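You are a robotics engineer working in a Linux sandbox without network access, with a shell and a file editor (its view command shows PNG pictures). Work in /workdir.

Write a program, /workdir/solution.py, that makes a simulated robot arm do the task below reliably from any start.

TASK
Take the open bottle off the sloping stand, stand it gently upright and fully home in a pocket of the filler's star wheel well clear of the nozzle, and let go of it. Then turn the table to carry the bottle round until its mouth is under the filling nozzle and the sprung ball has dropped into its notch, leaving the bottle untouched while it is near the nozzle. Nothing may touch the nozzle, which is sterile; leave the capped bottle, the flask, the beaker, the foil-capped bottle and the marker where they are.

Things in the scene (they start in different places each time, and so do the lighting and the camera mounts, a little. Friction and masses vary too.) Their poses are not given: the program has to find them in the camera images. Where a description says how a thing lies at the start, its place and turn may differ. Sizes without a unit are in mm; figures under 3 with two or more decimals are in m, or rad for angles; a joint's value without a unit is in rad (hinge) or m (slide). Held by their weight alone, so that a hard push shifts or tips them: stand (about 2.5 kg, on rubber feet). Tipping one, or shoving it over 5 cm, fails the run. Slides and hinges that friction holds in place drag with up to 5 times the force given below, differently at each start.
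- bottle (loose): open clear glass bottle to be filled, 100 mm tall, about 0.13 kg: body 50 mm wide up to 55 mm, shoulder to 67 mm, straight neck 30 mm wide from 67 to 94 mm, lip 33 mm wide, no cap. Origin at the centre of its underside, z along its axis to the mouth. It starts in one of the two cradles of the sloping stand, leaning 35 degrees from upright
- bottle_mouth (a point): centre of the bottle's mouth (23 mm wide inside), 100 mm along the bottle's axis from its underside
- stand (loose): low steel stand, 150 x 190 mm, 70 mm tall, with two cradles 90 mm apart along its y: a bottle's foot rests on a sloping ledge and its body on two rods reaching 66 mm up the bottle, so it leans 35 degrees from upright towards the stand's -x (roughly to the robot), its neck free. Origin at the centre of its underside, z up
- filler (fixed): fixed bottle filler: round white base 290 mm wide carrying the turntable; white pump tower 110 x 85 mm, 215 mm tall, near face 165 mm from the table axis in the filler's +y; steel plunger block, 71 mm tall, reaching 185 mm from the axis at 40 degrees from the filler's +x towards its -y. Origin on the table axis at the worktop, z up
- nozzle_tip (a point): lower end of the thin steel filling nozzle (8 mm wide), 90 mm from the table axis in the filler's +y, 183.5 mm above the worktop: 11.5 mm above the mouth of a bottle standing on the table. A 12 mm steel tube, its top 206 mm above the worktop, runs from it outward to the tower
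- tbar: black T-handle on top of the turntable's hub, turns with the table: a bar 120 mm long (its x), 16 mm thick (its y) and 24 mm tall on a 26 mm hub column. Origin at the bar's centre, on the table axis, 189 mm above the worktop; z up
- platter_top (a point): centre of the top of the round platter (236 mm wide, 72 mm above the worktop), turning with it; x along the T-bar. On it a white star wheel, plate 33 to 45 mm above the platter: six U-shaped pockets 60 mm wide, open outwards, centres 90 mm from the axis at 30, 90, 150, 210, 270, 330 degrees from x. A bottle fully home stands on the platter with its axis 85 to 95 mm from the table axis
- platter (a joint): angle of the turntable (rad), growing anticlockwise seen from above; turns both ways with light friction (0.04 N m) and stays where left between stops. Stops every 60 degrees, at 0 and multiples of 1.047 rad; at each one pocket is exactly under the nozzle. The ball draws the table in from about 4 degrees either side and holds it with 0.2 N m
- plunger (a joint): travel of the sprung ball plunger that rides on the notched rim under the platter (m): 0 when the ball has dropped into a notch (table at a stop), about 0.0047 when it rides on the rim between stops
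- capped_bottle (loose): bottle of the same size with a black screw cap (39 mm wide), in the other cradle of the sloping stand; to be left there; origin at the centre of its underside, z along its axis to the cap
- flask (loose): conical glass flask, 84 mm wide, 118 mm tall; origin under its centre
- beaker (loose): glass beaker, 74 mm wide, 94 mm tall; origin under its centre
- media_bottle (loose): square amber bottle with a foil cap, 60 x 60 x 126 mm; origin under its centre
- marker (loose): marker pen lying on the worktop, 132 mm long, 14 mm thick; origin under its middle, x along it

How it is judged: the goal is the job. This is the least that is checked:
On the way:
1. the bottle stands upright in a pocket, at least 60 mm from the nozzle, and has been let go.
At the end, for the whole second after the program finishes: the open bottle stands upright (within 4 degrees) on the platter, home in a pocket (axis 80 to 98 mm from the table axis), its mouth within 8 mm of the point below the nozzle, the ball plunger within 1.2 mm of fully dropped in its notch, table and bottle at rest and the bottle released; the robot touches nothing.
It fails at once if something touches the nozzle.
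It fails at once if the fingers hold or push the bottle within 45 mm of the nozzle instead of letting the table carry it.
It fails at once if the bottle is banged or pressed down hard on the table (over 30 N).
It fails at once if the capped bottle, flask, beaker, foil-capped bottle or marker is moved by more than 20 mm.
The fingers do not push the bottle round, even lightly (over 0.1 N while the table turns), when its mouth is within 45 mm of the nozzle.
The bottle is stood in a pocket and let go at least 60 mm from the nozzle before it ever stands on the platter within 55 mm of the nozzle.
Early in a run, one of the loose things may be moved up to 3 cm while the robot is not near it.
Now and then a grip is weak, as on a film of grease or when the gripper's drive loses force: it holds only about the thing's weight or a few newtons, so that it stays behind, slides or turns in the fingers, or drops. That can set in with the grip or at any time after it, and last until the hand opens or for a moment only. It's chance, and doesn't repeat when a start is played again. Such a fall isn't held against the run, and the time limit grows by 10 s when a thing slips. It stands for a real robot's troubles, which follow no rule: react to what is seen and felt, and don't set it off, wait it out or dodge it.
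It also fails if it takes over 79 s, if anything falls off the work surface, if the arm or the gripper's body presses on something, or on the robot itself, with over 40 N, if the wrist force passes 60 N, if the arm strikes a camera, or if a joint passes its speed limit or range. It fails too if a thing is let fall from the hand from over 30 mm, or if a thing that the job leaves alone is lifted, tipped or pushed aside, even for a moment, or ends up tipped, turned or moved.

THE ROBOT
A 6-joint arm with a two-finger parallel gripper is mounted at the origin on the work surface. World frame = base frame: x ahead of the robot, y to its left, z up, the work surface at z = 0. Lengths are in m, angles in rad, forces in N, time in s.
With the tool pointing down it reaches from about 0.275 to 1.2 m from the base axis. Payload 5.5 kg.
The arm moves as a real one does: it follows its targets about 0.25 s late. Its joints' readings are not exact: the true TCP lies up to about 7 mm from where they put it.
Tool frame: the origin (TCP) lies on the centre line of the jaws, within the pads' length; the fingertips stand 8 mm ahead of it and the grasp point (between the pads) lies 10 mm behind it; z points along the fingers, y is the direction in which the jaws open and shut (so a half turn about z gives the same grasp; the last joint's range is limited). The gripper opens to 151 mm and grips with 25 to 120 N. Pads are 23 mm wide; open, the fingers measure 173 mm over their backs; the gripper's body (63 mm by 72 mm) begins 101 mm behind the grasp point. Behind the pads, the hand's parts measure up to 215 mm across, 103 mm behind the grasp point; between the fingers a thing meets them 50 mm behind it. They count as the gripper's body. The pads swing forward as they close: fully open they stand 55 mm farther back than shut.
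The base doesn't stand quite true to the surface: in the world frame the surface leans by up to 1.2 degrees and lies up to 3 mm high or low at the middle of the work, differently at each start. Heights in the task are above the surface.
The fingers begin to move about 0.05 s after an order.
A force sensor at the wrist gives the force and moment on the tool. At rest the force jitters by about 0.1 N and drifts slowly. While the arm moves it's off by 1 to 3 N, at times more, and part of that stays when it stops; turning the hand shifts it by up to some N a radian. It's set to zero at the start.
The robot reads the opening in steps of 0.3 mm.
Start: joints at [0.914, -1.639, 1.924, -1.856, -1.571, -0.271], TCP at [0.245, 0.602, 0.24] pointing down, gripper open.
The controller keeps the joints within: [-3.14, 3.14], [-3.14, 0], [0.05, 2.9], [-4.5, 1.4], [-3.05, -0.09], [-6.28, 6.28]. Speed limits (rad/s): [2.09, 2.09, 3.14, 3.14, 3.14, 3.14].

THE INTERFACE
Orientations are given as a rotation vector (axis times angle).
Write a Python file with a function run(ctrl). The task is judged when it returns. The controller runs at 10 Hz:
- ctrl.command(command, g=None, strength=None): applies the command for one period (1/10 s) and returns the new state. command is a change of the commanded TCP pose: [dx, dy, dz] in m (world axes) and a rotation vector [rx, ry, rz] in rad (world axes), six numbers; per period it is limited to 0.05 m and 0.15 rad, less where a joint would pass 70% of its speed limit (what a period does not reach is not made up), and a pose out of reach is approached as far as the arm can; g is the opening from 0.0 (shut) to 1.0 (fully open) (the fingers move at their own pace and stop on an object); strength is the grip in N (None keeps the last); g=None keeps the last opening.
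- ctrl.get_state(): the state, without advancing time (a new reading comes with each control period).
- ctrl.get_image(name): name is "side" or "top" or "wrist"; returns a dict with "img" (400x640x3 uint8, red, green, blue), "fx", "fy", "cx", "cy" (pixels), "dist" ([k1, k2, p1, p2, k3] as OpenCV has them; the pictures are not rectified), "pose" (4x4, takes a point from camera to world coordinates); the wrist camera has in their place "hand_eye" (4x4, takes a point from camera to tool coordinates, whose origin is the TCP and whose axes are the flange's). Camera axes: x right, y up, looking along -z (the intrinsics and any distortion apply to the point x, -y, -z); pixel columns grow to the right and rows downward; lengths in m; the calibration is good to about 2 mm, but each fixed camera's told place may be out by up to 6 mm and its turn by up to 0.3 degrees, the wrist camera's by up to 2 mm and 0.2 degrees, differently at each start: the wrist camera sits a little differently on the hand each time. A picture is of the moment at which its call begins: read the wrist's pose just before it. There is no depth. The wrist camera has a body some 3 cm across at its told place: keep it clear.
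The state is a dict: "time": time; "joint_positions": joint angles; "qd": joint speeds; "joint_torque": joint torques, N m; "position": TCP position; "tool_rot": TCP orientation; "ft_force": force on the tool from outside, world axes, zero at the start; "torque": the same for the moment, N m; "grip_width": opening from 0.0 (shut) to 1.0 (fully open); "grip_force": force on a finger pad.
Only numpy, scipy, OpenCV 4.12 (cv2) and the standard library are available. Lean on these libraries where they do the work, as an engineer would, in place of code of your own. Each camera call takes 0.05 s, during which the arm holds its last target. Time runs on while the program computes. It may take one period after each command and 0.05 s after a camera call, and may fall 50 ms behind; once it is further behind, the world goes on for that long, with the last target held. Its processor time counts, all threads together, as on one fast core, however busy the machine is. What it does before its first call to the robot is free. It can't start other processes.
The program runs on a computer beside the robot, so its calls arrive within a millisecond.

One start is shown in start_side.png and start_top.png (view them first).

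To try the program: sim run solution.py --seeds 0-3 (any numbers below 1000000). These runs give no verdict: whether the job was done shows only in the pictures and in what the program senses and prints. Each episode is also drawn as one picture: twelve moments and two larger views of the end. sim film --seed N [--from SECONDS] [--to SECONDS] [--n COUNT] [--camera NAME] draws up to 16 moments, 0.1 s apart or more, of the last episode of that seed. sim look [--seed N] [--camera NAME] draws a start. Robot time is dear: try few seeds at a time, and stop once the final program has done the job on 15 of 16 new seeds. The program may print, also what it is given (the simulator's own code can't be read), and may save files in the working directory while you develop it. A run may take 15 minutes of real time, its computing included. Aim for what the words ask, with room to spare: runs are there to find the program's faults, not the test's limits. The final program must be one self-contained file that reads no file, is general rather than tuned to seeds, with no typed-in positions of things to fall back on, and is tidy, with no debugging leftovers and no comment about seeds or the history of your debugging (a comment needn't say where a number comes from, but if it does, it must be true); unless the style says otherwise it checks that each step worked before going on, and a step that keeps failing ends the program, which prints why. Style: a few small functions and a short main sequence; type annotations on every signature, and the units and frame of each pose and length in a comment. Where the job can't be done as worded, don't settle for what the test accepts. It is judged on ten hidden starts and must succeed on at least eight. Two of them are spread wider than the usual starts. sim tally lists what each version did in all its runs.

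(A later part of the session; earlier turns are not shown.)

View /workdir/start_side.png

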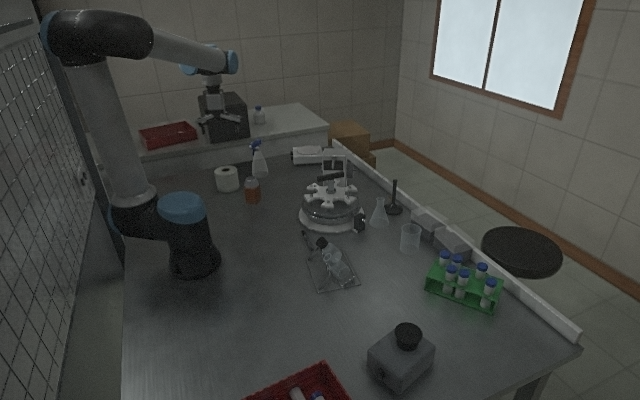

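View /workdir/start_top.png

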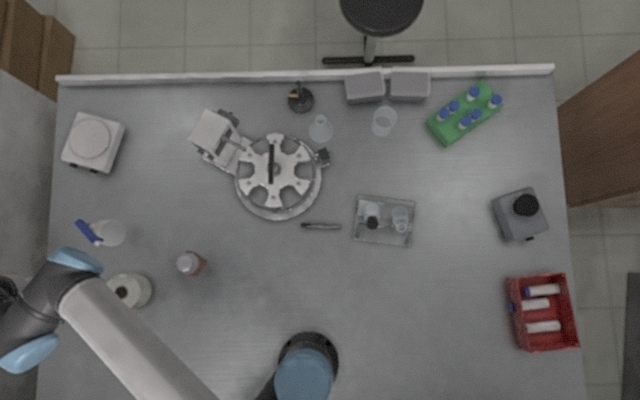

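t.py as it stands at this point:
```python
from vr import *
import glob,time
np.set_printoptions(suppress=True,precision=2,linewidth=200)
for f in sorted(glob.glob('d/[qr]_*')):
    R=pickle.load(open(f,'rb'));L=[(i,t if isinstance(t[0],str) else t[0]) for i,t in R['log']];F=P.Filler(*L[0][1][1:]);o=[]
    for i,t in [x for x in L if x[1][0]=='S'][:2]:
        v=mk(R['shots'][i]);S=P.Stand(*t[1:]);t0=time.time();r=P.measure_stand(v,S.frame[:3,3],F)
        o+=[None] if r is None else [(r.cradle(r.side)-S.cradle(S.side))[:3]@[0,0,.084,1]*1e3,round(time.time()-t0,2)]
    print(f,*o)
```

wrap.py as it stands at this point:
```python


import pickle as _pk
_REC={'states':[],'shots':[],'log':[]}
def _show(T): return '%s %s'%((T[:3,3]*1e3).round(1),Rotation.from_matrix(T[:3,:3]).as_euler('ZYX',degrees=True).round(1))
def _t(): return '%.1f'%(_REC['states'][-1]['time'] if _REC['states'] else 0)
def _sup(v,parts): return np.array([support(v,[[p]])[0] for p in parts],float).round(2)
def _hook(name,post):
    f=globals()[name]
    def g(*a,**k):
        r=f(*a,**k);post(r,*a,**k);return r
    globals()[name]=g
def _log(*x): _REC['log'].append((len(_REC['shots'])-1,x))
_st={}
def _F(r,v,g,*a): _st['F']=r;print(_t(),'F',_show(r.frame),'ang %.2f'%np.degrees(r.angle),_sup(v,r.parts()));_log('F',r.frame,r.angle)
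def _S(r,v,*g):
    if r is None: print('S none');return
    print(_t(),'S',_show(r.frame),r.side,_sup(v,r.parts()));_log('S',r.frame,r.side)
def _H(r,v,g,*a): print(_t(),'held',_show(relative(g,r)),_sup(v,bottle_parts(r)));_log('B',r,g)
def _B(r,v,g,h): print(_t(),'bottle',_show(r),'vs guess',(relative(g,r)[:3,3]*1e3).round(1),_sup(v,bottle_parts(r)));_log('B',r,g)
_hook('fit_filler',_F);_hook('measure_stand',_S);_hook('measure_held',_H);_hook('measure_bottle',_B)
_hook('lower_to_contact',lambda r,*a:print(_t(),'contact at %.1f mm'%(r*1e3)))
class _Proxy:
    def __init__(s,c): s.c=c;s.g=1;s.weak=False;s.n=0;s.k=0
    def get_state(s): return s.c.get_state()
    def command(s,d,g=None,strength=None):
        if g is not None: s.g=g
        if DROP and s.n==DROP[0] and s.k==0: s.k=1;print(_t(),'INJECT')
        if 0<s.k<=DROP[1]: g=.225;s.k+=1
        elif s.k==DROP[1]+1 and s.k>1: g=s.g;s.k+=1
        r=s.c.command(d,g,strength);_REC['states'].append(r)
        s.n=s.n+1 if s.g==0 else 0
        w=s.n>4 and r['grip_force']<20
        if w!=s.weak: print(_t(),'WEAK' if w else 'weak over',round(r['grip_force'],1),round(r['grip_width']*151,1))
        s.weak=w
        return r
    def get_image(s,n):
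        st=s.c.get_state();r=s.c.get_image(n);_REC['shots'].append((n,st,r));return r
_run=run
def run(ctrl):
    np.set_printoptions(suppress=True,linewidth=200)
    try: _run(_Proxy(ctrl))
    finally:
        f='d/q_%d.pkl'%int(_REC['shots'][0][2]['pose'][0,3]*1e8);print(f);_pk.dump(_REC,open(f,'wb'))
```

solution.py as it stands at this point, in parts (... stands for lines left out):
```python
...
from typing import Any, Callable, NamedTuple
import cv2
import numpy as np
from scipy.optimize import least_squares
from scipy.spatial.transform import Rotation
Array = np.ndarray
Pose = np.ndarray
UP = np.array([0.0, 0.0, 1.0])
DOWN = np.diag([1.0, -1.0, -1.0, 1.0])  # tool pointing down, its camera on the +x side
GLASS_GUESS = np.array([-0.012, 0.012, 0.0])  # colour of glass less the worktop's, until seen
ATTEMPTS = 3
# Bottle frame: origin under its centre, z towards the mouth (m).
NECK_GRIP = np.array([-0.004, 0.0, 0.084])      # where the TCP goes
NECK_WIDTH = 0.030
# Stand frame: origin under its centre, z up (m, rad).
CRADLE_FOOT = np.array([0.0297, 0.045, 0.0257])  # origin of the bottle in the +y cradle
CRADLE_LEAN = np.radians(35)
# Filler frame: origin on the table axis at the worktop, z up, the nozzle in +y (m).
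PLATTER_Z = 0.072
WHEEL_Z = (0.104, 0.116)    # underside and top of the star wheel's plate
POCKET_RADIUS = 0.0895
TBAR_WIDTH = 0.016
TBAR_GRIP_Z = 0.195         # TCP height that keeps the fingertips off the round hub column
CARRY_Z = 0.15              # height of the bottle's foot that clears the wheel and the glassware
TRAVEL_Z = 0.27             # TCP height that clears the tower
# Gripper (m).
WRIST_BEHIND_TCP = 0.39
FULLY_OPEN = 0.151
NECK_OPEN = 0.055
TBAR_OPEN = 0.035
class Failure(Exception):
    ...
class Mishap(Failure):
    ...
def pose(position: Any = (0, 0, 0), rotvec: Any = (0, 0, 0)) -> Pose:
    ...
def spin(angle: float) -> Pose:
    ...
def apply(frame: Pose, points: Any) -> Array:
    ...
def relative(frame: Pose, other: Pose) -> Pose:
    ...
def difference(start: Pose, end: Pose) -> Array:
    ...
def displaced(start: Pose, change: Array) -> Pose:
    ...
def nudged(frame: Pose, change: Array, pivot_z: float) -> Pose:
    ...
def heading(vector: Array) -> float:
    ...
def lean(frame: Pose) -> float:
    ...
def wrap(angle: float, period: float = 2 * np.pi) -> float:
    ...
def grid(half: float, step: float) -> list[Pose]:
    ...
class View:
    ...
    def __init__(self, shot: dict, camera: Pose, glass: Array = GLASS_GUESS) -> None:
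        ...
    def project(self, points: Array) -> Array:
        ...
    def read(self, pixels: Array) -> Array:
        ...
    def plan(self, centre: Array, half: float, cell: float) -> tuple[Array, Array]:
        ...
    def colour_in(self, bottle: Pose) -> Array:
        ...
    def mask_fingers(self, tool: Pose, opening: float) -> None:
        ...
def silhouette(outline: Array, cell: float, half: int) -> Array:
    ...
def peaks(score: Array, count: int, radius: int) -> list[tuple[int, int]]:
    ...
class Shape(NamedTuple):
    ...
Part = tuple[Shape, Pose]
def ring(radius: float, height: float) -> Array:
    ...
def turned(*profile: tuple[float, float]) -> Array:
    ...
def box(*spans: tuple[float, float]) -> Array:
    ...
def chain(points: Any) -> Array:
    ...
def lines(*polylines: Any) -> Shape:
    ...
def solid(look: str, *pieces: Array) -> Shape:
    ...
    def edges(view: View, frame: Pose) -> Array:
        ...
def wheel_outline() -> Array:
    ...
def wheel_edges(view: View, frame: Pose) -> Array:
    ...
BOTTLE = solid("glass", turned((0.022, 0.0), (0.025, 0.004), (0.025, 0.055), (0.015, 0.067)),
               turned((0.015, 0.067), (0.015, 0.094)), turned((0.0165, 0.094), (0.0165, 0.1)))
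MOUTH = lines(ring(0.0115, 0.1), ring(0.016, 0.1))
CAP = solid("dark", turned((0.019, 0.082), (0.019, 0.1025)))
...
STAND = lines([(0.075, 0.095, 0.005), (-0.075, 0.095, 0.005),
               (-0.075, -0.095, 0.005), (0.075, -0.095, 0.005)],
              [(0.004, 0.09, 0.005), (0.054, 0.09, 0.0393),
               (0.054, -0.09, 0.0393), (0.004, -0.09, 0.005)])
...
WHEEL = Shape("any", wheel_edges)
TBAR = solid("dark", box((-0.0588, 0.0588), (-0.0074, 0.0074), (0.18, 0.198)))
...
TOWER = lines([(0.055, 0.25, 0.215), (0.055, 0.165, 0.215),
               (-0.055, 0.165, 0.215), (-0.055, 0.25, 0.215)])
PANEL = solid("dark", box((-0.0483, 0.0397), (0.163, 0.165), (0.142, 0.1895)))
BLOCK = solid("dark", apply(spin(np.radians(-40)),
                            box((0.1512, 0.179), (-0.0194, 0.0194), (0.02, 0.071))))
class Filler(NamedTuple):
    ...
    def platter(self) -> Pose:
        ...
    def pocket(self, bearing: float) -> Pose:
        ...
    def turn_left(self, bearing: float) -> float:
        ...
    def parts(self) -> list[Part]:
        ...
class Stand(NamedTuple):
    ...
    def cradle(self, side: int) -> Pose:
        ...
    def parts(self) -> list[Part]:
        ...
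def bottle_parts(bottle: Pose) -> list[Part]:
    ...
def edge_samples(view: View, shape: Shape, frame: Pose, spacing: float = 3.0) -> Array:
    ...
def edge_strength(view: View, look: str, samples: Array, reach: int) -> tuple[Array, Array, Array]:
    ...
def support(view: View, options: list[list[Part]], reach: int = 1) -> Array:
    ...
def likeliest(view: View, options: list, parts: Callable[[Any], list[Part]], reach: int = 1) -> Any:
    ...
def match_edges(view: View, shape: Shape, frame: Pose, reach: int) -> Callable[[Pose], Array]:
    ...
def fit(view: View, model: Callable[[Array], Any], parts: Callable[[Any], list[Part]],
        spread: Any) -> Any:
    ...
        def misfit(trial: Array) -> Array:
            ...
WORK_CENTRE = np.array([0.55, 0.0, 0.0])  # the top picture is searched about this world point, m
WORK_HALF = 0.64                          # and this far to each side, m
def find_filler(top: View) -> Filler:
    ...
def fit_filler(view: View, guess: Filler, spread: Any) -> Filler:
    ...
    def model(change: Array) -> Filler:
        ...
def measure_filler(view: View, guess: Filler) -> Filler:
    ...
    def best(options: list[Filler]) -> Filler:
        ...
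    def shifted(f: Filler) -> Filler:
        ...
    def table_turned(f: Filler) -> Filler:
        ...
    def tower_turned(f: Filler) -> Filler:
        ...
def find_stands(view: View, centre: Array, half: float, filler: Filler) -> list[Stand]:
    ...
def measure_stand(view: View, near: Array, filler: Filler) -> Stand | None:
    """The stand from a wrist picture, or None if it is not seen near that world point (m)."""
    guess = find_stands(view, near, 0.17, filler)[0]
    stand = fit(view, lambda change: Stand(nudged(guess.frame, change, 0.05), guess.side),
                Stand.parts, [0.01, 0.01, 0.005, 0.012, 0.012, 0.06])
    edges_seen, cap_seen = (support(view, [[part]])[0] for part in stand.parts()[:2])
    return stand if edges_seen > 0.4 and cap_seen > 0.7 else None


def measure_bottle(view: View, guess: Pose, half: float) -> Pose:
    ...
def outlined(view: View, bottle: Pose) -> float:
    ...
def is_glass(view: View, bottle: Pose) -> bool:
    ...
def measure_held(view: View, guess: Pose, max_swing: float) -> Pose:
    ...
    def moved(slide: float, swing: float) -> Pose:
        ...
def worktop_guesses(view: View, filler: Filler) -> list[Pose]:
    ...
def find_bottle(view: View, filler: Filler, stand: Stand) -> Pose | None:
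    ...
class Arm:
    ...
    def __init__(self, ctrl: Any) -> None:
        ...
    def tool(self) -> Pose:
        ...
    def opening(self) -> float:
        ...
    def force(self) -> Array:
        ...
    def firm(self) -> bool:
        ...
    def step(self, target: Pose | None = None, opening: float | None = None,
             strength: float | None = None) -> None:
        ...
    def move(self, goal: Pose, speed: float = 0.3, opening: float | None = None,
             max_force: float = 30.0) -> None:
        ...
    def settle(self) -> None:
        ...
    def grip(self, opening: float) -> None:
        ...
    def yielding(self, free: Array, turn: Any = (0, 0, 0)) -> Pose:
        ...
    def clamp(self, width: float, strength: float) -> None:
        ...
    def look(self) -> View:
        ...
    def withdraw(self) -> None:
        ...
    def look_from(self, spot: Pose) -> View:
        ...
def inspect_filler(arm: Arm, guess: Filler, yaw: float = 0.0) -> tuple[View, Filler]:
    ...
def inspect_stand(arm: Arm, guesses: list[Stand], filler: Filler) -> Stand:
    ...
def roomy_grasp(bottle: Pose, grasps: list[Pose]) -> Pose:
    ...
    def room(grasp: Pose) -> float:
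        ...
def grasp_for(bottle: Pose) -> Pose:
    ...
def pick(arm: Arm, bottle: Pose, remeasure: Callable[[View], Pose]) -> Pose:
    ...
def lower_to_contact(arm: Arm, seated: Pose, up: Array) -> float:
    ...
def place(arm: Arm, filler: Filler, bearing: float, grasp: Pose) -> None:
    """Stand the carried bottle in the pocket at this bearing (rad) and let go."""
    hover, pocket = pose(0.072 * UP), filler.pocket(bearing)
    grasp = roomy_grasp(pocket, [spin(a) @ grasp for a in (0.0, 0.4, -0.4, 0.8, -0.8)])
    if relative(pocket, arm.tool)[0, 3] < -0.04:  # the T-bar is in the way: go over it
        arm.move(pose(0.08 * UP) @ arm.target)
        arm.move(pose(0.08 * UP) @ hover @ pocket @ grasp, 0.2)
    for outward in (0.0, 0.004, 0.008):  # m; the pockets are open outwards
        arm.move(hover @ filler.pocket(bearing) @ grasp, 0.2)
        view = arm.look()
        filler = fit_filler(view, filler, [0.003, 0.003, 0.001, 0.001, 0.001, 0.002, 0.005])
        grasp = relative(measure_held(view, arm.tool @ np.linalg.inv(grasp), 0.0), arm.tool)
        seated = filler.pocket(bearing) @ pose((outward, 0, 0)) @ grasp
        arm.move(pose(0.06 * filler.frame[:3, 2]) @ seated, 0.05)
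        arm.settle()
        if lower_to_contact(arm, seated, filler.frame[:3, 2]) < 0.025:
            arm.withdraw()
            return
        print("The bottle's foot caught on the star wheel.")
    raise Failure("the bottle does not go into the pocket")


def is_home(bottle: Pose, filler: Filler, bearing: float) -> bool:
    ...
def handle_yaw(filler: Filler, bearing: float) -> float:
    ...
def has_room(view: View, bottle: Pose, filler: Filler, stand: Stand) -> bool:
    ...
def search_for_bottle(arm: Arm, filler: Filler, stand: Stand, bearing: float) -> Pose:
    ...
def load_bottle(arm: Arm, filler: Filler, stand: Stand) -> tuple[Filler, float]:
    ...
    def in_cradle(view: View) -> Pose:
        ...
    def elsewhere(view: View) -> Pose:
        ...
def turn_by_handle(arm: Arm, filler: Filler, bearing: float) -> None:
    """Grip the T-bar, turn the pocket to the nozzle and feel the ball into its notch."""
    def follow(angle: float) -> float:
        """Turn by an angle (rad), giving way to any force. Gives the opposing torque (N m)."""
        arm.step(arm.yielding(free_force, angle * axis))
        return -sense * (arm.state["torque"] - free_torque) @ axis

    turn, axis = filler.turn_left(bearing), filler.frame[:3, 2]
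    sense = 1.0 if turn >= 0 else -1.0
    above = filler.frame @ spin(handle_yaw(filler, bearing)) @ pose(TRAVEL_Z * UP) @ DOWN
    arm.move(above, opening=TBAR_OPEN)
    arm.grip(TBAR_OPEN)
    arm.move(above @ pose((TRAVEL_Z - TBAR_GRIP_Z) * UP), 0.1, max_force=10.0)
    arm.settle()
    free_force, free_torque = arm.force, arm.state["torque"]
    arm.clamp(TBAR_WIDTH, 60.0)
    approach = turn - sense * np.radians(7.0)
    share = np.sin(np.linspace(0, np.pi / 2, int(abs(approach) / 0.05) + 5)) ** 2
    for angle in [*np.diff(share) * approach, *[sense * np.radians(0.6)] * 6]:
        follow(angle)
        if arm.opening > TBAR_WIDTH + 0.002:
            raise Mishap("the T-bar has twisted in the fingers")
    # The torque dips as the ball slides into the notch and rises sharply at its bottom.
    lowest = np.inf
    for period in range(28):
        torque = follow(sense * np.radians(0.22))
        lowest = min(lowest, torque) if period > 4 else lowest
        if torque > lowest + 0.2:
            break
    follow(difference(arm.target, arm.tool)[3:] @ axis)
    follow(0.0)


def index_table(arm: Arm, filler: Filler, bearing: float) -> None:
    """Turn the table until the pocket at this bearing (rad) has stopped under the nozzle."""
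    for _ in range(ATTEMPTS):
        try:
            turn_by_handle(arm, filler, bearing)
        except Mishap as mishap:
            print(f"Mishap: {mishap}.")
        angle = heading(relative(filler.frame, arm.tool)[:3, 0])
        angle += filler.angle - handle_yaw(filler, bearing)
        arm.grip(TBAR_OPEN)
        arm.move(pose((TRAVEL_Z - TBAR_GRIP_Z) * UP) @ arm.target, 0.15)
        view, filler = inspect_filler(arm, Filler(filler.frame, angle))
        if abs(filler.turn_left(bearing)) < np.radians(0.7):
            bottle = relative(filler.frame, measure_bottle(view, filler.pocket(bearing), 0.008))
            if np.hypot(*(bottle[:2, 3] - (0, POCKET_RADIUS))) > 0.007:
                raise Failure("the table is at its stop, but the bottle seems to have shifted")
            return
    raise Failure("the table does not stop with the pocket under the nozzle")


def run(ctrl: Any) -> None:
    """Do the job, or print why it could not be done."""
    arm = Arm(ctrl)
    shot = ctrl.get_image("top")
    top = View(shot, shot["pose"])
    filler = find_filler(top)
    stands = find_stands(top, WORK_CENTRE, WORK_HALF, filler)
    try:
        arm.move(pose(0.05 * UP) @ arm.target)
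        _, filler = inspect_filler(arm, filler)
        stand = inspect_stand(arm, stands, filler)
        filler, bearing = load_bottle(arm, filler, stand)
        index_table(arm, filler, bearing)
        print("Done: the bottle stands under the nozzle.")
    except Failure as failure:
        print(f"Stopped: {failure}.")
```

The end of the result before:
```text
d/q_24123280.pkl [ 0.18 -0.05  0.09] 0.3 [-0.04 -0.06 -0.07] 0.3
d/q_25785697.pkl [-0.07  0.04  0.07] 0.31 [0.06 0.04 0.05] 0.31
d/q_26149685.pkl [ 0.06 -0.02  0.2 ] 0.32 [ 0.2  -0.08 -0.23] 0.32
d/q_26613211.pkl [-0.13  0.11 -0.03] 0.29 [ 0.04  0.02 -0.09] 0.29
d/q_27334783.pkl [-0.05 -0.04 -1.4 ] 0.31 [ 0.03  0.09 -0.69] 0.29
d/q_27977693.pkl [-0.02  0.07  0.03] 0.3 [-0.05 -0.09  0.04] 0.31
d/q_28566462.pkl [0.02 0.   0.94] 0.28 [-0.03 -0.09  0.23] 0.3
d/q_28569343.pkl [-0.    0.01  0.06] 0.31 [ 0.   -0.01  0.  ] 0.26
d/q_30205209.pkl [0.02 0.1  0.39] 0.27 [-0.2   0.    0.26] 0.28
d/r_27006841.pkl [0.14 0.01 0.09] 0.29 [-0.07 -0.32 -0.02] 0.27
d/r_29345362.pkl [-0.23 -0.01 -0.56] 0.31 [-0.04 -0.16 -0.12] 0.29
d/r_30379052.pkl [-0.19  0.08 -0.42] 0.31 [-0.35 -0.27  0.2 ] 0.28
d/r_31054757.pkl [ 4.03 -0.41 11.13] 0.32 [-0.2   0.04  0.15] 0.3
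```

```bash
cd /workdir; python3 - <<'E'
s=open('solution.py').read()
def cut(a,b,new):
    global s
    i=s.index(a);j=s.index(b,i);s=s[:i]+new+s[j:]
cut("    guess = find_stands(view, near","    edges_seen, cap_seen",'''    def refined(start: Pose) -> Stand:
        return fit(view, lambda change: Stand(nudged(start, change, 0.05), guess.side),
                   Stand.parts, [0.01, 0.01, 0.005, 0.012, 0.012, 0.06])

    guess = find_stands(view, near, 0.17, filler)[0]
    # The cap fixes the direction from the camera but not the distance, so try a few.
    sight = view.camera[:3, 3] - apply(guess.cradle(-guess.side), 0.093 * UP)
    stand = max((refined(pose(share * sight) @ guess.frame) for share in (-0.03, 0.0, 0.03)),
                key=lambda option: support(view, [option.parts()])[0])
''')
open('solution.py','w').write(s)
E
sed -i 's/r=P.measure_stand(v,S.frame\[:3,3\],F)/r=P.measure_stand(v,S.frame[:3,3]*[1,1,0]+[.02,-.02,Z],F)/; s/^for f in sorted/import sys;Z=float(sys.argv[1])\nfor f in sorted/' t.py; python3 t.py 0; python3 t.py -0.008;python3 t.py 0.012
```

```text
d/q_24123280.pkl [ 0.19 -0.04  0.26] 0.45 [-0.05 -0.07 -0.15] 0.43
d/q_25785697.pkl [-0.1   0.03  0.06] 0.36 [ 0.05  0.03 -0.01] 0.46
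d/q_26149685.pkl [ 0.09 -0.02  0.29] 0.47 [ 0.21 -0.08 -0.26] 0.47
d/q_26613211.pkl [-0.21  0.17 -0.23] 0.45 [ 0.03  0.03 -0.07] 0.41
d/q_27334783.pkl [ 0.03 -0.11 -1.92] 0.4 [ 0.05  0.13 -0.72] 0.31
d/q_27977693.pkl [-0.06  0.11 -0.2 ] 0.42 [ 0.02 -0.11 -0.11] 0.31
d/q_28566462.pkl [ 0.03 -0.    0.93] 0.27 [-0.02 -0.09  0.25] 0.42
d/q_28569343.pkl [0.   0.02 0.24] 0.4 [ 0.01 -0.02 -0.09] 0.44
d/q_30205209.pkl [0.02 0.1  0.35] 0.42 [-0.2  -0.01  0.23] 0.33
d/r_27006841.pkl [ 0.14 -0.03 -0.04] 0.27 [-0.07 -0.33 -0.03] 0.27
d/r_29345362.pkl [-0.21 -0.01 -0.5 ] 0.27 [-0.04 -0.16 -0.14] 0.26
d/r_30379052.pkl [-0.18  0.1  -0.65] 0.27 [-0.34 -0.28  0.21] 0.26
d/r_31054757.pkl [-0.25  0.12 -0.42] 0.3 [-0.2   0.03  0.13] 0.27
d/q_24123280.pkl [ 0.19 -0.04  0.19] 0.46 [-0.05 -0.07 -0.14] 0.46
d/q_25785697.pkl [-0.11  0.04  0.  ] 0.46 [ 0.05  0.03 -0.02] 0.47
d/q_26149685.pkl [ 0.04 -0.01  0.11] 0.44 [ 0.22 -0.07 -0.29] 0.33
d/q_26613211.pkl [-0.22  0.18 -0.28] 0.33 [ 0.04  0.03 -0.1 ] 0.37
d/q_27334783.pkl [-0.05 -0.03 -1.36] 0.46 [ 0.04  0.16 -0.89] 0.4
d/q_27977693.pkl [-0.1   0.14 -0.33] 0.42 [-0.03 -0.08 -0.  ] 0.44
d/q_28566462.pkl [ 0.03 -0.01  0.86] 0.39 [-0.01 -0.09  0.18] 0.44
d/q_28569343.pkl [-0.02 -0.05 -0.28] 0.38 [ 0.01 -0.02 -0.1 ] 0.31
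d/q_30205209.pkl [0.02 0.1  0.38] 0.26 [-0.2  -0.01  0.22] 0.36
d/r_27006841.pkl [ 0.05 -0.07 -0.24] 0.43 [-0.07 -0.32 -0.06] 0.4
d/r_29345362.pkl [-0.24  0.   -0.66] 0.41 [-0.05 -0.16 -0.15] 0.41
d/r_30379052.pkl [-0.2   0.12 -0.77] 0.42 [-0.34 -0.26  0.16] 0.41
d/r_31054757.pkl [-0.25  0.12 -0.41] 0.42 [-0.17 -0.01  0.05] 0.45
d/q_24123280.pkl [ 0.18 -0.05  0.24] 0.46 [-0.04 -0.08 -0.02] 0.44
d/q_25785697.pkl [-0.09  0.03  0.08] 0.41 [0.07 0.02 0.01] 0.45
d/q_26149685.pkl [0.21 0.05 1.15] 0.47 [ 0.26 -0.09 -0.26] 0.52
d/q_26613211.pkl [-0.14  0.12 -0.05] 0.47 [ 0.05  0.03 -0.06] 0.43
d/q_27334783.pkl [-0.06 -0.04 -1.37] 0.32 [ 0.12  0.12 -0.58] 0.34
d/q_27977693.pkl [-0.03  0.08 -0.05] 0.3 [ 0.02 -0.18  0.1 ] 0.43
d/q_28566462.pkl [ 0.07 -0.    0.88] 0.38 [-0.02 -0.1   0.29] 0.4
d/q_28569343.pkl [0.   0.02 0.36] 0.4 [0.01 0.   0.07] 0.39
d/q_30205209.pkl [0.03 0.1  0.35] 0.39 [-0.21  0.01  0.29] 0.45
d/r_27006841.pkl [ 0.14 -0.02 -0.01] 0.32 [-0.07 -0.32 -0.03] 0.31
d/r_29345362.pkl [-0.2  -0.01 -0.42] 0.33 [-0.03 -0.15 -0.11] 0.35
d/r_30379052.pkl [-0.2  -0.02  1.76] 0.38 [-0.34 -0.27  0.21] 0.3
d/r_31054757.pkl [-0.24  0.12 -0.41] 0.3 [-0.2   0.08  0.22] 0.29
```

```bash
cd /workdir; (sed 's/for outward in (0.0, 0.004, 0.008):/for outward in (_OUT.pop(), 0.004, 0.008):/' solution.py; echo "DROP=(-1,4);_OUT=[0,0,.007]"; cat wrap.py) > tryA.py
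(sed 's/for period in range(28):/for period in range(_N.pop()):/' solution.py; echo "DROP=(30,12);_N=[28,28,6]"; sed "s/s.n==DROP\[0\] and s.k==0/s.n==DROP[0] and s.k==0 and _REC['states'][-1]['time']>30/" wrap.py) > tryB.py
sim run tryA.py --seeds 14 | cut -c1-160; sim run tryB.py --seeds 11 | cut -c1-160
```

```text
seed 14: ran (65.07 s, 1.47 s of it while the program computed)
  peaks (forces smoothed over 0.04 s; joint_speed as a share of its limit): {'wrist_N': 14.73, 'joint_speed': 0.5}
  printed:
    3.2 F [582.3 151.    5.3] [-1.3 -1.3 -0.4] ang 35.33 [0.94 0.97 0.8  0.63]
    5.6 S [ 526.1 -283.6    6.7] [-10.3   1.2  -0.6] 1 [0.72 0.99 0.95]
    7.4 S [ 530.5 -284.9    8.6] [-10.3  -1.3  -0.9] 1 [0.71 0.98 0.78]
    13.6 held [-1.8 -0.2 -1.3] [0.  0.8 0.1] [0.52 0.39]
    16.0 F [582.6 150.1   6. ] [-1.4 -1.2 -0.4] ang 35.40 [0.53 0.21 0.   0.45]
    16.0 held [0.  0.5 0.7] [0. 0. 0.] [0.28 0.35]
    24.7 contact at 0.3 mm
    28.4 F [581.7 152.7   5.2] [-1.1 -0.8 -0.6] ang 35.22 [0.93 1.   0.39 0.49]
    28.4 bottle [636.   72.6  78.3] [-53.2  -1.1   0.4] vs guess [ 8.4  0.3 -0.4] [0.77 0.58]
    31.4 bottle [635.   70.9  78.4] [-51.9  -0.7   0.2] vs guess [ 0.8 -1.8  0.1] [0.92 0.53]
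    36.4 held [-0.4 -0.1  0.1] [-0.   0.1 -0.1] [0.48 0.31]
    37.4 F [581.5 150.6   5.5] [-1.  -0.7 -0.5] ang 35.32 [0.27 0.02 0.   0.53]
    37.4 held [0.1 0.1 0.8] [-0.   0.3 -0. ] [0.46 0.3 ]
    46.0 contact at 0.8 mm
    49.7 F [581.6 152.5   5.6] [-1.1 -0.7 -0.6] ang 35.18 [0.92 0.99 0.42 0.64]
    49.7 bottle [633.4  77.9  78.6] [-56.5  -1.1   0.7] vs guess [ 2.5  1.4 -0.4] [0.82 0.47]
    63.5 F [582.3 151.    5.6] [-1.2 -1.2 -0.4] ang 179.99 [0.97 0.99 0.74 0.57]
    63.5 bottle [582.4 242.5  77.6] [88.4  0.3 -0.9] vs guess [1.5 0.5 0.7] [0.66 0.35]
    Done: the bottle stands under the nozzle.
    d/q_28437313.pkl
seed 14 drawn, picture: /workdir/pics/film_64_14.png
1 run
seed 11: ran (62.09 s, 1.09 s of it while the program computed)
  peaks (forces smoothed over 0.04 s; joint_speed as a share of its limit): {'wrist_N': 21.57, 'joint_speed': 0.65}
  printed:
    3.4 F [449.3  64.5   0.7] [-41.8  -1.    0. ] ang 16.93 [0.91 0.99 0.86 0.57]
    5.7 S [ 536.3 -370.2    2.4] [-13.2  -1.   -0.5] 1 [0.81 0.99 0.73]
    7.5 S [ 535.7 -370.6    1.9] [-13.3  -0.5  -0.7] 1 [0.78 1.   0.74]
    13.4 held [ 0.6 -0.4 -1.1] [ 0.  -0.7 -0. ] [0.43 0.25]
    16.2 F [449.6  65.4   1.6] [-41.9  -0.9   0.1] ang 17.02 [0.49 0.18 0.   0.66]
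    16.2 held [ 0.6 -0.5  0.5] [ 0.  -0.5 -0. ] [0.5  0.35]
    25.3 contact at -1.7 mm
    29.1 F [452.9  67.1   1.5] [-41.4  -0.3   0.1] ang 16.64 [0.96 0.98 0.74 0.6 ]
    29.1 bottle [415.2 -15.2  73.2] [-117.7    0.1    0.8] vs guess [ 1.1  0.7 -0.3] [0.76 0.61]
    35.3 INJECT
    35.4 WEAK 0.0 17.6
    Mishap: the T-bar has twisted in the fingers.
    35.6 weak over 0.0 34.1
    38.8 F [449.3  64.9   0.8] [-41.7  -0.9   0.1] ang 71.62 [0.85 0.92 0.75 0.59]
    51.5 F [449.4  64.7   0.7] [-41.8  -1.    0.2] ang 177.31 [0.84 0.99 0.79 0.57]
    60.6 F [449.5  64.8   0.6] [-41.8  -1.    0.2] ang 179.99 [0.85 0.99 0.79 0.6 ]
    60.6 bottle [508.2 134.1  73.4] [47.5 -0.2 -0.6] vs guess [1.5 1.2 0.5] [0.86 0.5 ]
    Done: the bottle stands under the nozzle.
    d/q_27047419.pkl
seed 11 drawn, picture: /workdir/pics/film_65_11.png
1 run
```

```bash
cd /workdir; python3 - <<'E'
s=open('solution.py').read()
def cut(a,b,new):
    global s
    i=s.index(a);j=s.index(b,i);s=s[:i]+new+s[j:]
def rep(a,b):
    global s
    assert a in s,a
    s=s.replace(a,b)
cut("        if abs(filler.turn_left(bearing)) < np.radians(0.7):","def run(",'''        if abs(filler.turn_left(bearing)) < np.radians(0.7):
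            return view, filler
    raise Failure("the table does not stop with the pocket under the nozzle")


def confirm(view: View, filler: Filler, bearing: float) -> None:
    """Check in the last picture that the bottle's mouth is under the nozzle."""
    bottle = relative(filler.frame, measure_bottle(view, filler.pocket(bearing), 0.008))
    miss = np.linalg.norm(bottle[:2, 3] - NOZZLE)
    if miss > 0.007:
        raise Failure(f"the table is at its stop, but the mouth seems {miss * 1000:.0f} mm off")
    print(f"Done: the mouth is {miss * 1000:.1f} mm from the point below the nozzle, "
          f"the table {np.degrees(abs(filler.turn_left(bearing))):.2f} degrees from its stop.")


''')
rep('''def index_table(arm: Arm, filler: Filler, bearing: float) -> None:
    """Turn the table until the pocket at this bearing (rad) has stopped under the nozzle."""''','''def index_table(arm: Arm, filler: Filler, bearing: float) -> tuple[View, Filler]:
    """Turn the table until the pocket at this bearing (rad) is seen to be under the nozzle."""''')
rep('''        index_table(arm, filler, bearing)
        print("Done: the bottle stands under the nozzle.")
''','''        view, filler = index_table(arm, filler, bearing)
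        confirm(view, filler, bearing)
''')
rep("PLATTER_Z = 0.072\n","NOZZLE = np.array([0.0, 0.09])\nPLATTER_Z = 0.072\n")
open('solution.py','w').write(s)
E
sed -n '1,60p;/^# -* finding the things/,/^# -* the arm/p' solution.py; awk 'length>100{print FILENAME":"NR": "length}' solution.py; python3 -m pyflakes solution.py 2>&1 | head
```

```bash
cd /workdir; sim run solution.py --seeds 100-107 | cut -c1-200
```

```text
"""Stand the open bottle in the filler's star wheel and turn it under the nozzle.

The top camera finds the filler and the stand roughly; outlines fitted to wrist pictures place
them exactly. The wrist force sensor ends the set-down and finds the table's notch.

Lengths are in m, angles in rad, forces in N. A Pose is a 4x4 matrix that takes a point from a
thing's own frame to the world frame, unless its comment names another frame.
"""
from typing import Any, Callable, NamedTuple

import cv2
import numpy as np
from scipy.optimize import least_squares
from scipy.spatial.transform import Rotation

Array = np.ndarray
Pose = np.ndarray
UP = np.array([0.0, 0.0, 1.0])
DOWN = np.diag([1.0, -1.0, -1.0, 1.0])  # tool pointing down, its camera on the +x side
GLASS_GUESS = np.array([-0.012, 0.012, 0.0])  # colour of glass less the worktop's, until seen
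ATTEMPTS = 3

# Bottle frame: origin under its centre, z towards the mouth (m).
NECK_GRIP = np.array([-0.004, 0.0, 0.084])      # where the TCP goes
NECK_WIDTH = 0.030
# Stand frame: origin under its centre, z up (m, rad).
CRADLE_FOOT = np.array([0.0297, 0.045, 0.0257])  # origin of the bottle in the +y cradle
CRADLE_LEAN = np.radians(35)
# Filler frame: origin on the table axis at the worktop, z up, the nozzle in +y (m).
NOZZLE = np.array([0.0, 0.09])
PLATTER_Z = 0.072
WHEEL_Z = (0.104, 0.116)    # underside and top of the star wheel's plate
POCKET_RADIUS = 0.0895
TBAR_WIDTH = 0.016
TBAR_GRIP_Z = 0.195         # TCP height that keeps the fingertips off the round hub column
CARRY_Z = 0.15              # height of the bottle's foot that clears the wheel and the glassware
TRAVEL_Z = 0.27             # TCP height that clears the tower
# Gripper (m).
WRIST_BEHIND_TCP = 0.39
FULLY_OPEN = 0.151
NECK_OPEN = 0.055
TBAR_OPEN = 0.035


class Failure(Exception):
    """A step that could not be done; the message says why."""


class Mishap(Failure):
    """A step that went wrong and is worth another try."""


# ------------------------------------------------------------------ geometry

def pose(position: Any = (0, 0, 0), rotvec: Any = (0, 0, 0)) -> Pose:
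    """Pose from a position (m) and a rotation vector (rad)."""
    result = np.eye(4)
    result[:3, :3] = cv2.Rodrigues(np.array(rotvec, float))[0]
    result[:3, 3] = position
    return result
# ------------------------------------------------------------------ finding the things

WORK_CENTRE = np.array([0.55, 0.0, 0.0])  # the top picture is searched about this world point, m
WORK_HALF = 0.64                          # and this far to each side, m


def find_filler(top: View) -> Filler:
    """Rough pose from the top camera: the star wheel and the T-bar first, then the tower."""
    cell = 0.004
    layers, points = top.plan(WORK_CENTRE + WHEEL_Z[1] * UP, WORK_HALF, cell)
    grey = np.log1p(layers[..., 0])
    detail = np.tanh((grey - cv2.GaussianBlur(grey, (0, 0), 4)) / 0.1)
    found = []
    for angle in np.radians(np.arange(0, 60, 5)):
        star = silhouette(apply(spin(angle), wheel_outline()), cell, 30)
        star -= cv2.GaussianBlur(star, (0, 0), 4)
        score = cv2.matchTemplate(detail, star, cv2.TM_CCOEFF_NORMED)
        for row, column in peaks(score, 2, 20):
            base = pose(points[row + 30, column + 30] * [1, 1, 0])
            for bar in angle + np.radians([0, 60, 120]):
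                seen = support(top, [[(TBAR, base @ spin(bar))]], 2)[0]
                found.append((score[row, column] + 0.5 * seen, base, bar))
    _, base, bar = max(found, key=lambda item: item[0])
    yaw = likeliest(top, list(np.radians(np.arange(-180, 180, 2))),
                    lambda a: [(shape, base @ spin(a)) for shape in (TOWER, PANEL, BLOCK)])
    return Filler(base @ spin(yaw), wrap(bar - yaw, np.pi))


def fit_filler(view: View, guess: Filler, spread: Any) -> Filler:
    """Refined filler; spread: expected error in x, y, z (m), two tilts, yaw and T-bar (rad)."""
    def model(change: Array) -> Filler:
        return Filler(nudged(guess.frame, change, WHEEL_Z[1]), guess.angle + change[6] - change[5])

    return fit(view, model, Filler.parts, spread)


def measure_filler(view: View, guess: Filler) -> Filler:
    """The filler and its table's angle, from a wrist picture taken above it."""
    def best(options: list[Filler]) -> Filler:
        return likeliest(view, options, Filler.parts, 2)

    def shifted(f: Filler) -> Filler:
        return best([Filler(f.frame @ shift, f.angle) for shift in grid(0.016, 0.004)])

    def table_turned(f: Filler) -> Filler:
        return best([Filler(f.frame, f.angle + a) for a in np.radians(range(-90, 90, 2))])

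    def tower_turned(f: Filler) -> Filler:
        return best([Filler(f.frame @ spin(a), f.angle - a) for a in np.radians(range(-7, 8))])

    guess = tower_turned(best([table_turned(shifted(guess)), shifted(table_turned(guess))]))
    filler = fit_filler(view, guess, [0.01, 0.01, 0.008, 0.012, 0.012, 0.03, 0.03])
    if support(view, [filler.parts()[:2]])[0] < 0.6:
        raise Failure("the star wheel is not where the filler was thought to be")
    return filler


def find_stands(view: View, centre: Array, half: float, filler: Filler) -> list[Stand]:
    """Likely stands within `half` of a world point (m), best first, each built on a black cap."""
    cap_in_stand = {side: apply(Stand(pose(), side).cradle(-side), 0.093 * UP) for side in (-1, 1)}
    layers, points = view.plan(centre + cap_in_stand[1][2] * UP, half, 0.003)
    grey = cv2.GaussianBlur(np.log1p(layers[..., 0]), (0, 0), 1)
    around = [np.roll(grey, (round(9 * np.sin(a)), round(9 * np.cos(a))), (0, 1))
              for a in np.arange(12) * np.pi / 6]
    inside = cv2.dilate(grey, cv2.getStructuringElement(cv2.MORPH_ELLIPSE, (7, 7)))
    darkness = np.sort(around, 0)[:3].mean(0) - inside
    darkness[cv2.erode(layers[..., 2], np.ones((15, 15))) < 1] = 0
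    darkness[np.linalg.norm(points[..., :2] - filler.frame[:2, 3], axis=2) < 0.19] = 0
    found = []
    for cell in peaks(darkness, 8, 10):
        cap = points[cell]
        for side, offset in cap_in_stand.items():
            frames = [pose(cap) @ spin(heading(cap) + a) @ pose(-offset)
                      for a in np.radians(np.arange(-75, 76, 2.5))]
            edges = support(view, [[(STAND, frame)] for frame in frames], 2)
            stand = Stand(frames[edges.argmax()], side)
            cap_seen, glass_seen = (support(view, [[part]], 2)[0] for part in stand.parts()[1:])
            score = 2 * (edges.max() - np.median(edges)) + cap_seen + 0.3 * glass_seen
            found.append((score + min(darkness[cell], 0.3), stand))
    return [stand for _, stand in sorted(found, key=lambda item: -item[0])]


def measure_stand(view: View, near: Array, filler: Filler) -> Stand | None:
    """The stand from a wrist picture, or None if it is not seen near that world point (m)."""
    def refined(start: Pose) -> Stand:
        return fit(view, lambda change: Stand(nudged(start, change, 0.05), guess.side),
                   Stand.parts, [0.01, 0.01, 0.005, 0.012, 0.012, 0.06])

    guess = find_stands(view, near, 0.17, filler)[0]
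    # The cap fixes the direction from the camera but not the distance, so try a few.
    sight = view.camera[:3, 3] - apply(guess.cradle(-guess.side), 0.093 * UP)
    stand = max((refined(pose(share * sight) @ guess.frame) for share in (-0.03, 0.0, 0.03)),
                key=lambda option: support(view, [option.parts()])[0])
    edges_seen, cap_seen = (support(view, [[part]])[0] for part in stand.parts()[:2])
    return stand if edges_seen > 0.4 and cap_seen > 0.7 else None


def measure_bottle(view: View, guess: Pose, half: float) -> Pose:
    """Pose of a bottle that lies like the guess, within `half` (m) of it in x and y."""
    rough = likeliest(view, [shift @ guess for shift in grid(half, 0.002)], bottle_parts)
    return fit(view, lambda change: displaced(rough, change), bottle_parts,
               [0.002, 0.002, 0.001, 0.005, 0.005, 0.1])


def outlined(view: View, bottle: Pose) -> float:
    """How well the picture shows a bottle's silhouette at this pose (about 0 to 1)."""
    return support(view, [[(BOTTLE, bottle)]])[0]


def is_glass(view: View, bottle: Pose) -> bool:
    """Whether a bottle at this pose has about the colour that glass was seen to have."""
    return 0.4 < view.colour_in(bottle) @ view.glass / (view.glass @ view.glass) < 3.0


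def measure_held(view: View, guess: Pose, max_swing: float) -> Pose:
    """Pose of the bottle in the fingers, where it may have slid down or swung (rad) about the
    pads. The guess stands if the glass does not show."""
    def moved(slide: float, swing: float) -> Pose:
        return nudged(guess, np.array([0, 0, 0, 0, swing, 0]), NECK_GRIP[2]) @ pose(-slide * UP)

    changes = [(slide, swing) for slide in np.arange(-0.004, 0.025, 0.002)
               for swing in np.linspace(-max_swing, max_swing, 2 * round(max_swing / 0.045) + 1)]
    score = support(view, [bottle_parts(moved(*change)) for change in changes])
    unlikely = 0.1 * np.tanh(np.linalg.norm(np.divide(changes, (0.01, 0.15)), axis=1))
    rough = moved(*changes[(score - unlikely).argmax()])
    bottle = fit(view, lambda change: nudged(rough, change, NECK_GRIP[2]), bottle_parts,
                 [0.0005, 0.001, 0.001, 0.003, 0.01, 1e-6])
    return bottle if outlined(view, bottle) > 0.2 else guess


def worktop_guesses(view: View, filler: Filler) -> list[Pose]:
    """A lying and a standing bottle for each bottle-shaped patch of glass on the worktop."""
    cell, eye = 0.004, view.camera[:3, 3]
    below = apply(filler.frame, relative(filler.frame, view.camera)[:3, 3] * [1, 1, 0])
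    layers, points = view.plan(below + 0.025 * UP, 0.5, cell)
    x, y, _ = np.moveaxis(apply(np.linalg.inv(filler.frame), points), 2, 0)
    beside_filler = (np.hypot(x, y) > 0.15) & ((np.abs(x) > 0.1) | (np.abs(y - 0.2) > 0.15))
    tint = np.clip(layers[..., 1], -0.3, 2.0) * layers[..., 2] * beside_filler
    side = np.array([(-0.025, 0), (-0.025, 0.057), (-0.015, 0.067), (-0.015, 0.1)])
    outline = np.insert(np.vstack([side, side[::-1] * [-1, 1]]), 0, 0, axis=1)
    lying = [spin(a) @ pose((0.045, 0, 0), (0, -np.pi / 2, 0))
             for a in np.radians(range(0, 360, 10))]
    scores = np.array([cv2.matchTemplate(tint, silhouette(apply(bottle, outline), cell, 17),
                                         cv2.TM_CCOEFF_NORMED) for bottle in lying])
    scores[:, cv2.blur(tint, (7, 7))[17:-17, 17:-17] < 0.2] = 0
    guesses = []
    for row, column in peaks(scores.max(0), 5, 12):
        middle = points[row + 17, column + 17]
        guesses.append(pose(middle) @ lying[scores[:, row, column].argmax()])
        foot = middle + (eye - middle) * 0.02 / (eye - middle)[2] - 0.045 * UP
        guesses.append(pose(foot) @ spin(heading(foot - filler.frame[:3, 3])))
    return guesses


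def find_bottle(view: View, filler: Filler, stand: Stand) -> Pose | None:
    """The open bottle in its cradle or on the worktop; None if it is not seen."""
    capped = view.project(apply(stand.cradle(-stand.side), 0.04 * UP))
    found = [measure_bottle(view, guess, 0.008)
             for guess in [stand.cradle(stand.side), *worktop_guesses(view, filler)]
             if is_glass(view, guess) and support(view, [[(BOTTLE, guess)]], 5)[0] > 0.4
             and np.linalg.norm(view.project(apply(guess, 0.04 * UP)) - capped) > 25]  # px
    best = max(found, key=lambda bottle: outlined(view, bottle), default=None)
    return best if best is not None and outlined(view, best) > 0.45 else None


# ------------------------------------------------------------------ the arm
```

```text
seed 100: ran (43.02 s, 0.92 s of it while the program computed)
  peaks (forces smoothed over 0.04 s; joint_speed as a share of its limit): {'wrist_N': 14.74, 'joint_speed': 0.54}
  printed:
    Done: the mouth is 0.6 mm from the point below the nozzle, the table 0.09 degrees from its stop.
seed 101: ran (44.67 s, 1.27 s of it while the program computed)
  peaks (forces smoothed over 0.04 s; joint_speed as a share of its limit): {'wrist_N': 17.49, 'joint_speed': 0.54}
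  printed:
    Done: the mouth is 1.1 mm from the point below the nozzle, the table 0.07 degrees from its stop.
seed 102: ran (43.08 s, 1.18 s of it while the program computed)
  peaks (forces smoothed over 0.04 s; joint_speed as a share of its limit): {'wrist_N': 14.14, 'joint_speed': 0.53}
  printed:
    Done: the mouth is 0.8 mm from the point below the nozzle, the table 0.06 degrees from its stop.
seed 103: ran (41.87 s, 1.07 s of it while the program computed)
  peaks (forces smoothed over 0.04 s; joint_speed as a share of its limit): {'wrist_N': 17.17, 'joint_speed': 0.5}
  printed:
    Done: the mouth is 0.7 mm from the point below the nozzle, the table 0.03 degrees from its stop.
seed 104: ran (44.75 s, 0.95 s of it while the program computed)
  peaks (forces smoothed over 0.04 s; joint_speed as a share of its limit): {'wrist_N': 15.65, 'joint_speed': 0.56}
  printed:
    Done: the mouth is 1.0 mm from the point below the nozzle, the table 0.10 degrees from its stop.
seed 105: ran (42.79 s, 0.99 s of it while the program computed)
  peaks (forces smoothed over 0.04 s; joint_speed as a share of its limit): {'wrist_N': 21.58, 'joint_speed': 0.56}
  printed:
    Done: the mouth is 1.0 mm from the point below the nozzle, the table 0.11 degrees from its stop.
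seed 106: ran (52.67 s, 0.97 s of it while the program computed)
  peaks (forces smoothed over 0.04 s; joint_speed as a share of its limit): {'wrist_N': 13.63, 'joint_speed': 0.5}
  printed:
    Mishap: the stand is no longer where it was.
    Done: the mouth is 1.4 mm from the point below the nozzle, the table 0.25 degrees from its stop.
seed 107: ran (43.18 s, 0.88 s of it while the program computed)
  peaks (forces smoothed over 0.04 s; joint_speed as a share of its limit): {'wrist_N': 15.8, 'joint_speed': 0.53}
  printed:
    Done: the mouth is 0.4 mm from the point below the nozzle, the table 0.08 degrees from its stop.
seed 100 drawn, picture: /workdir/pics/film_73_100.png
seed 101 drawn, picture: /workdir/pics/film_73_101.png
seed 102 drawn, picture: /workdir/pics/film_73_102.png
seed 103 drawn, picture: /workdir/pics/film_73_103.png
seed 104 drawn, picture: /workdir/pics/film_73_104.png
seed 105 drawn, picture: /workdir/pics/film_73_105.png
seed 106 drawn, picture: /workdir/pics/film_73_106.png
seed 107 drawn, picture: /workdir/pics/film_73_107.png
8 run
```

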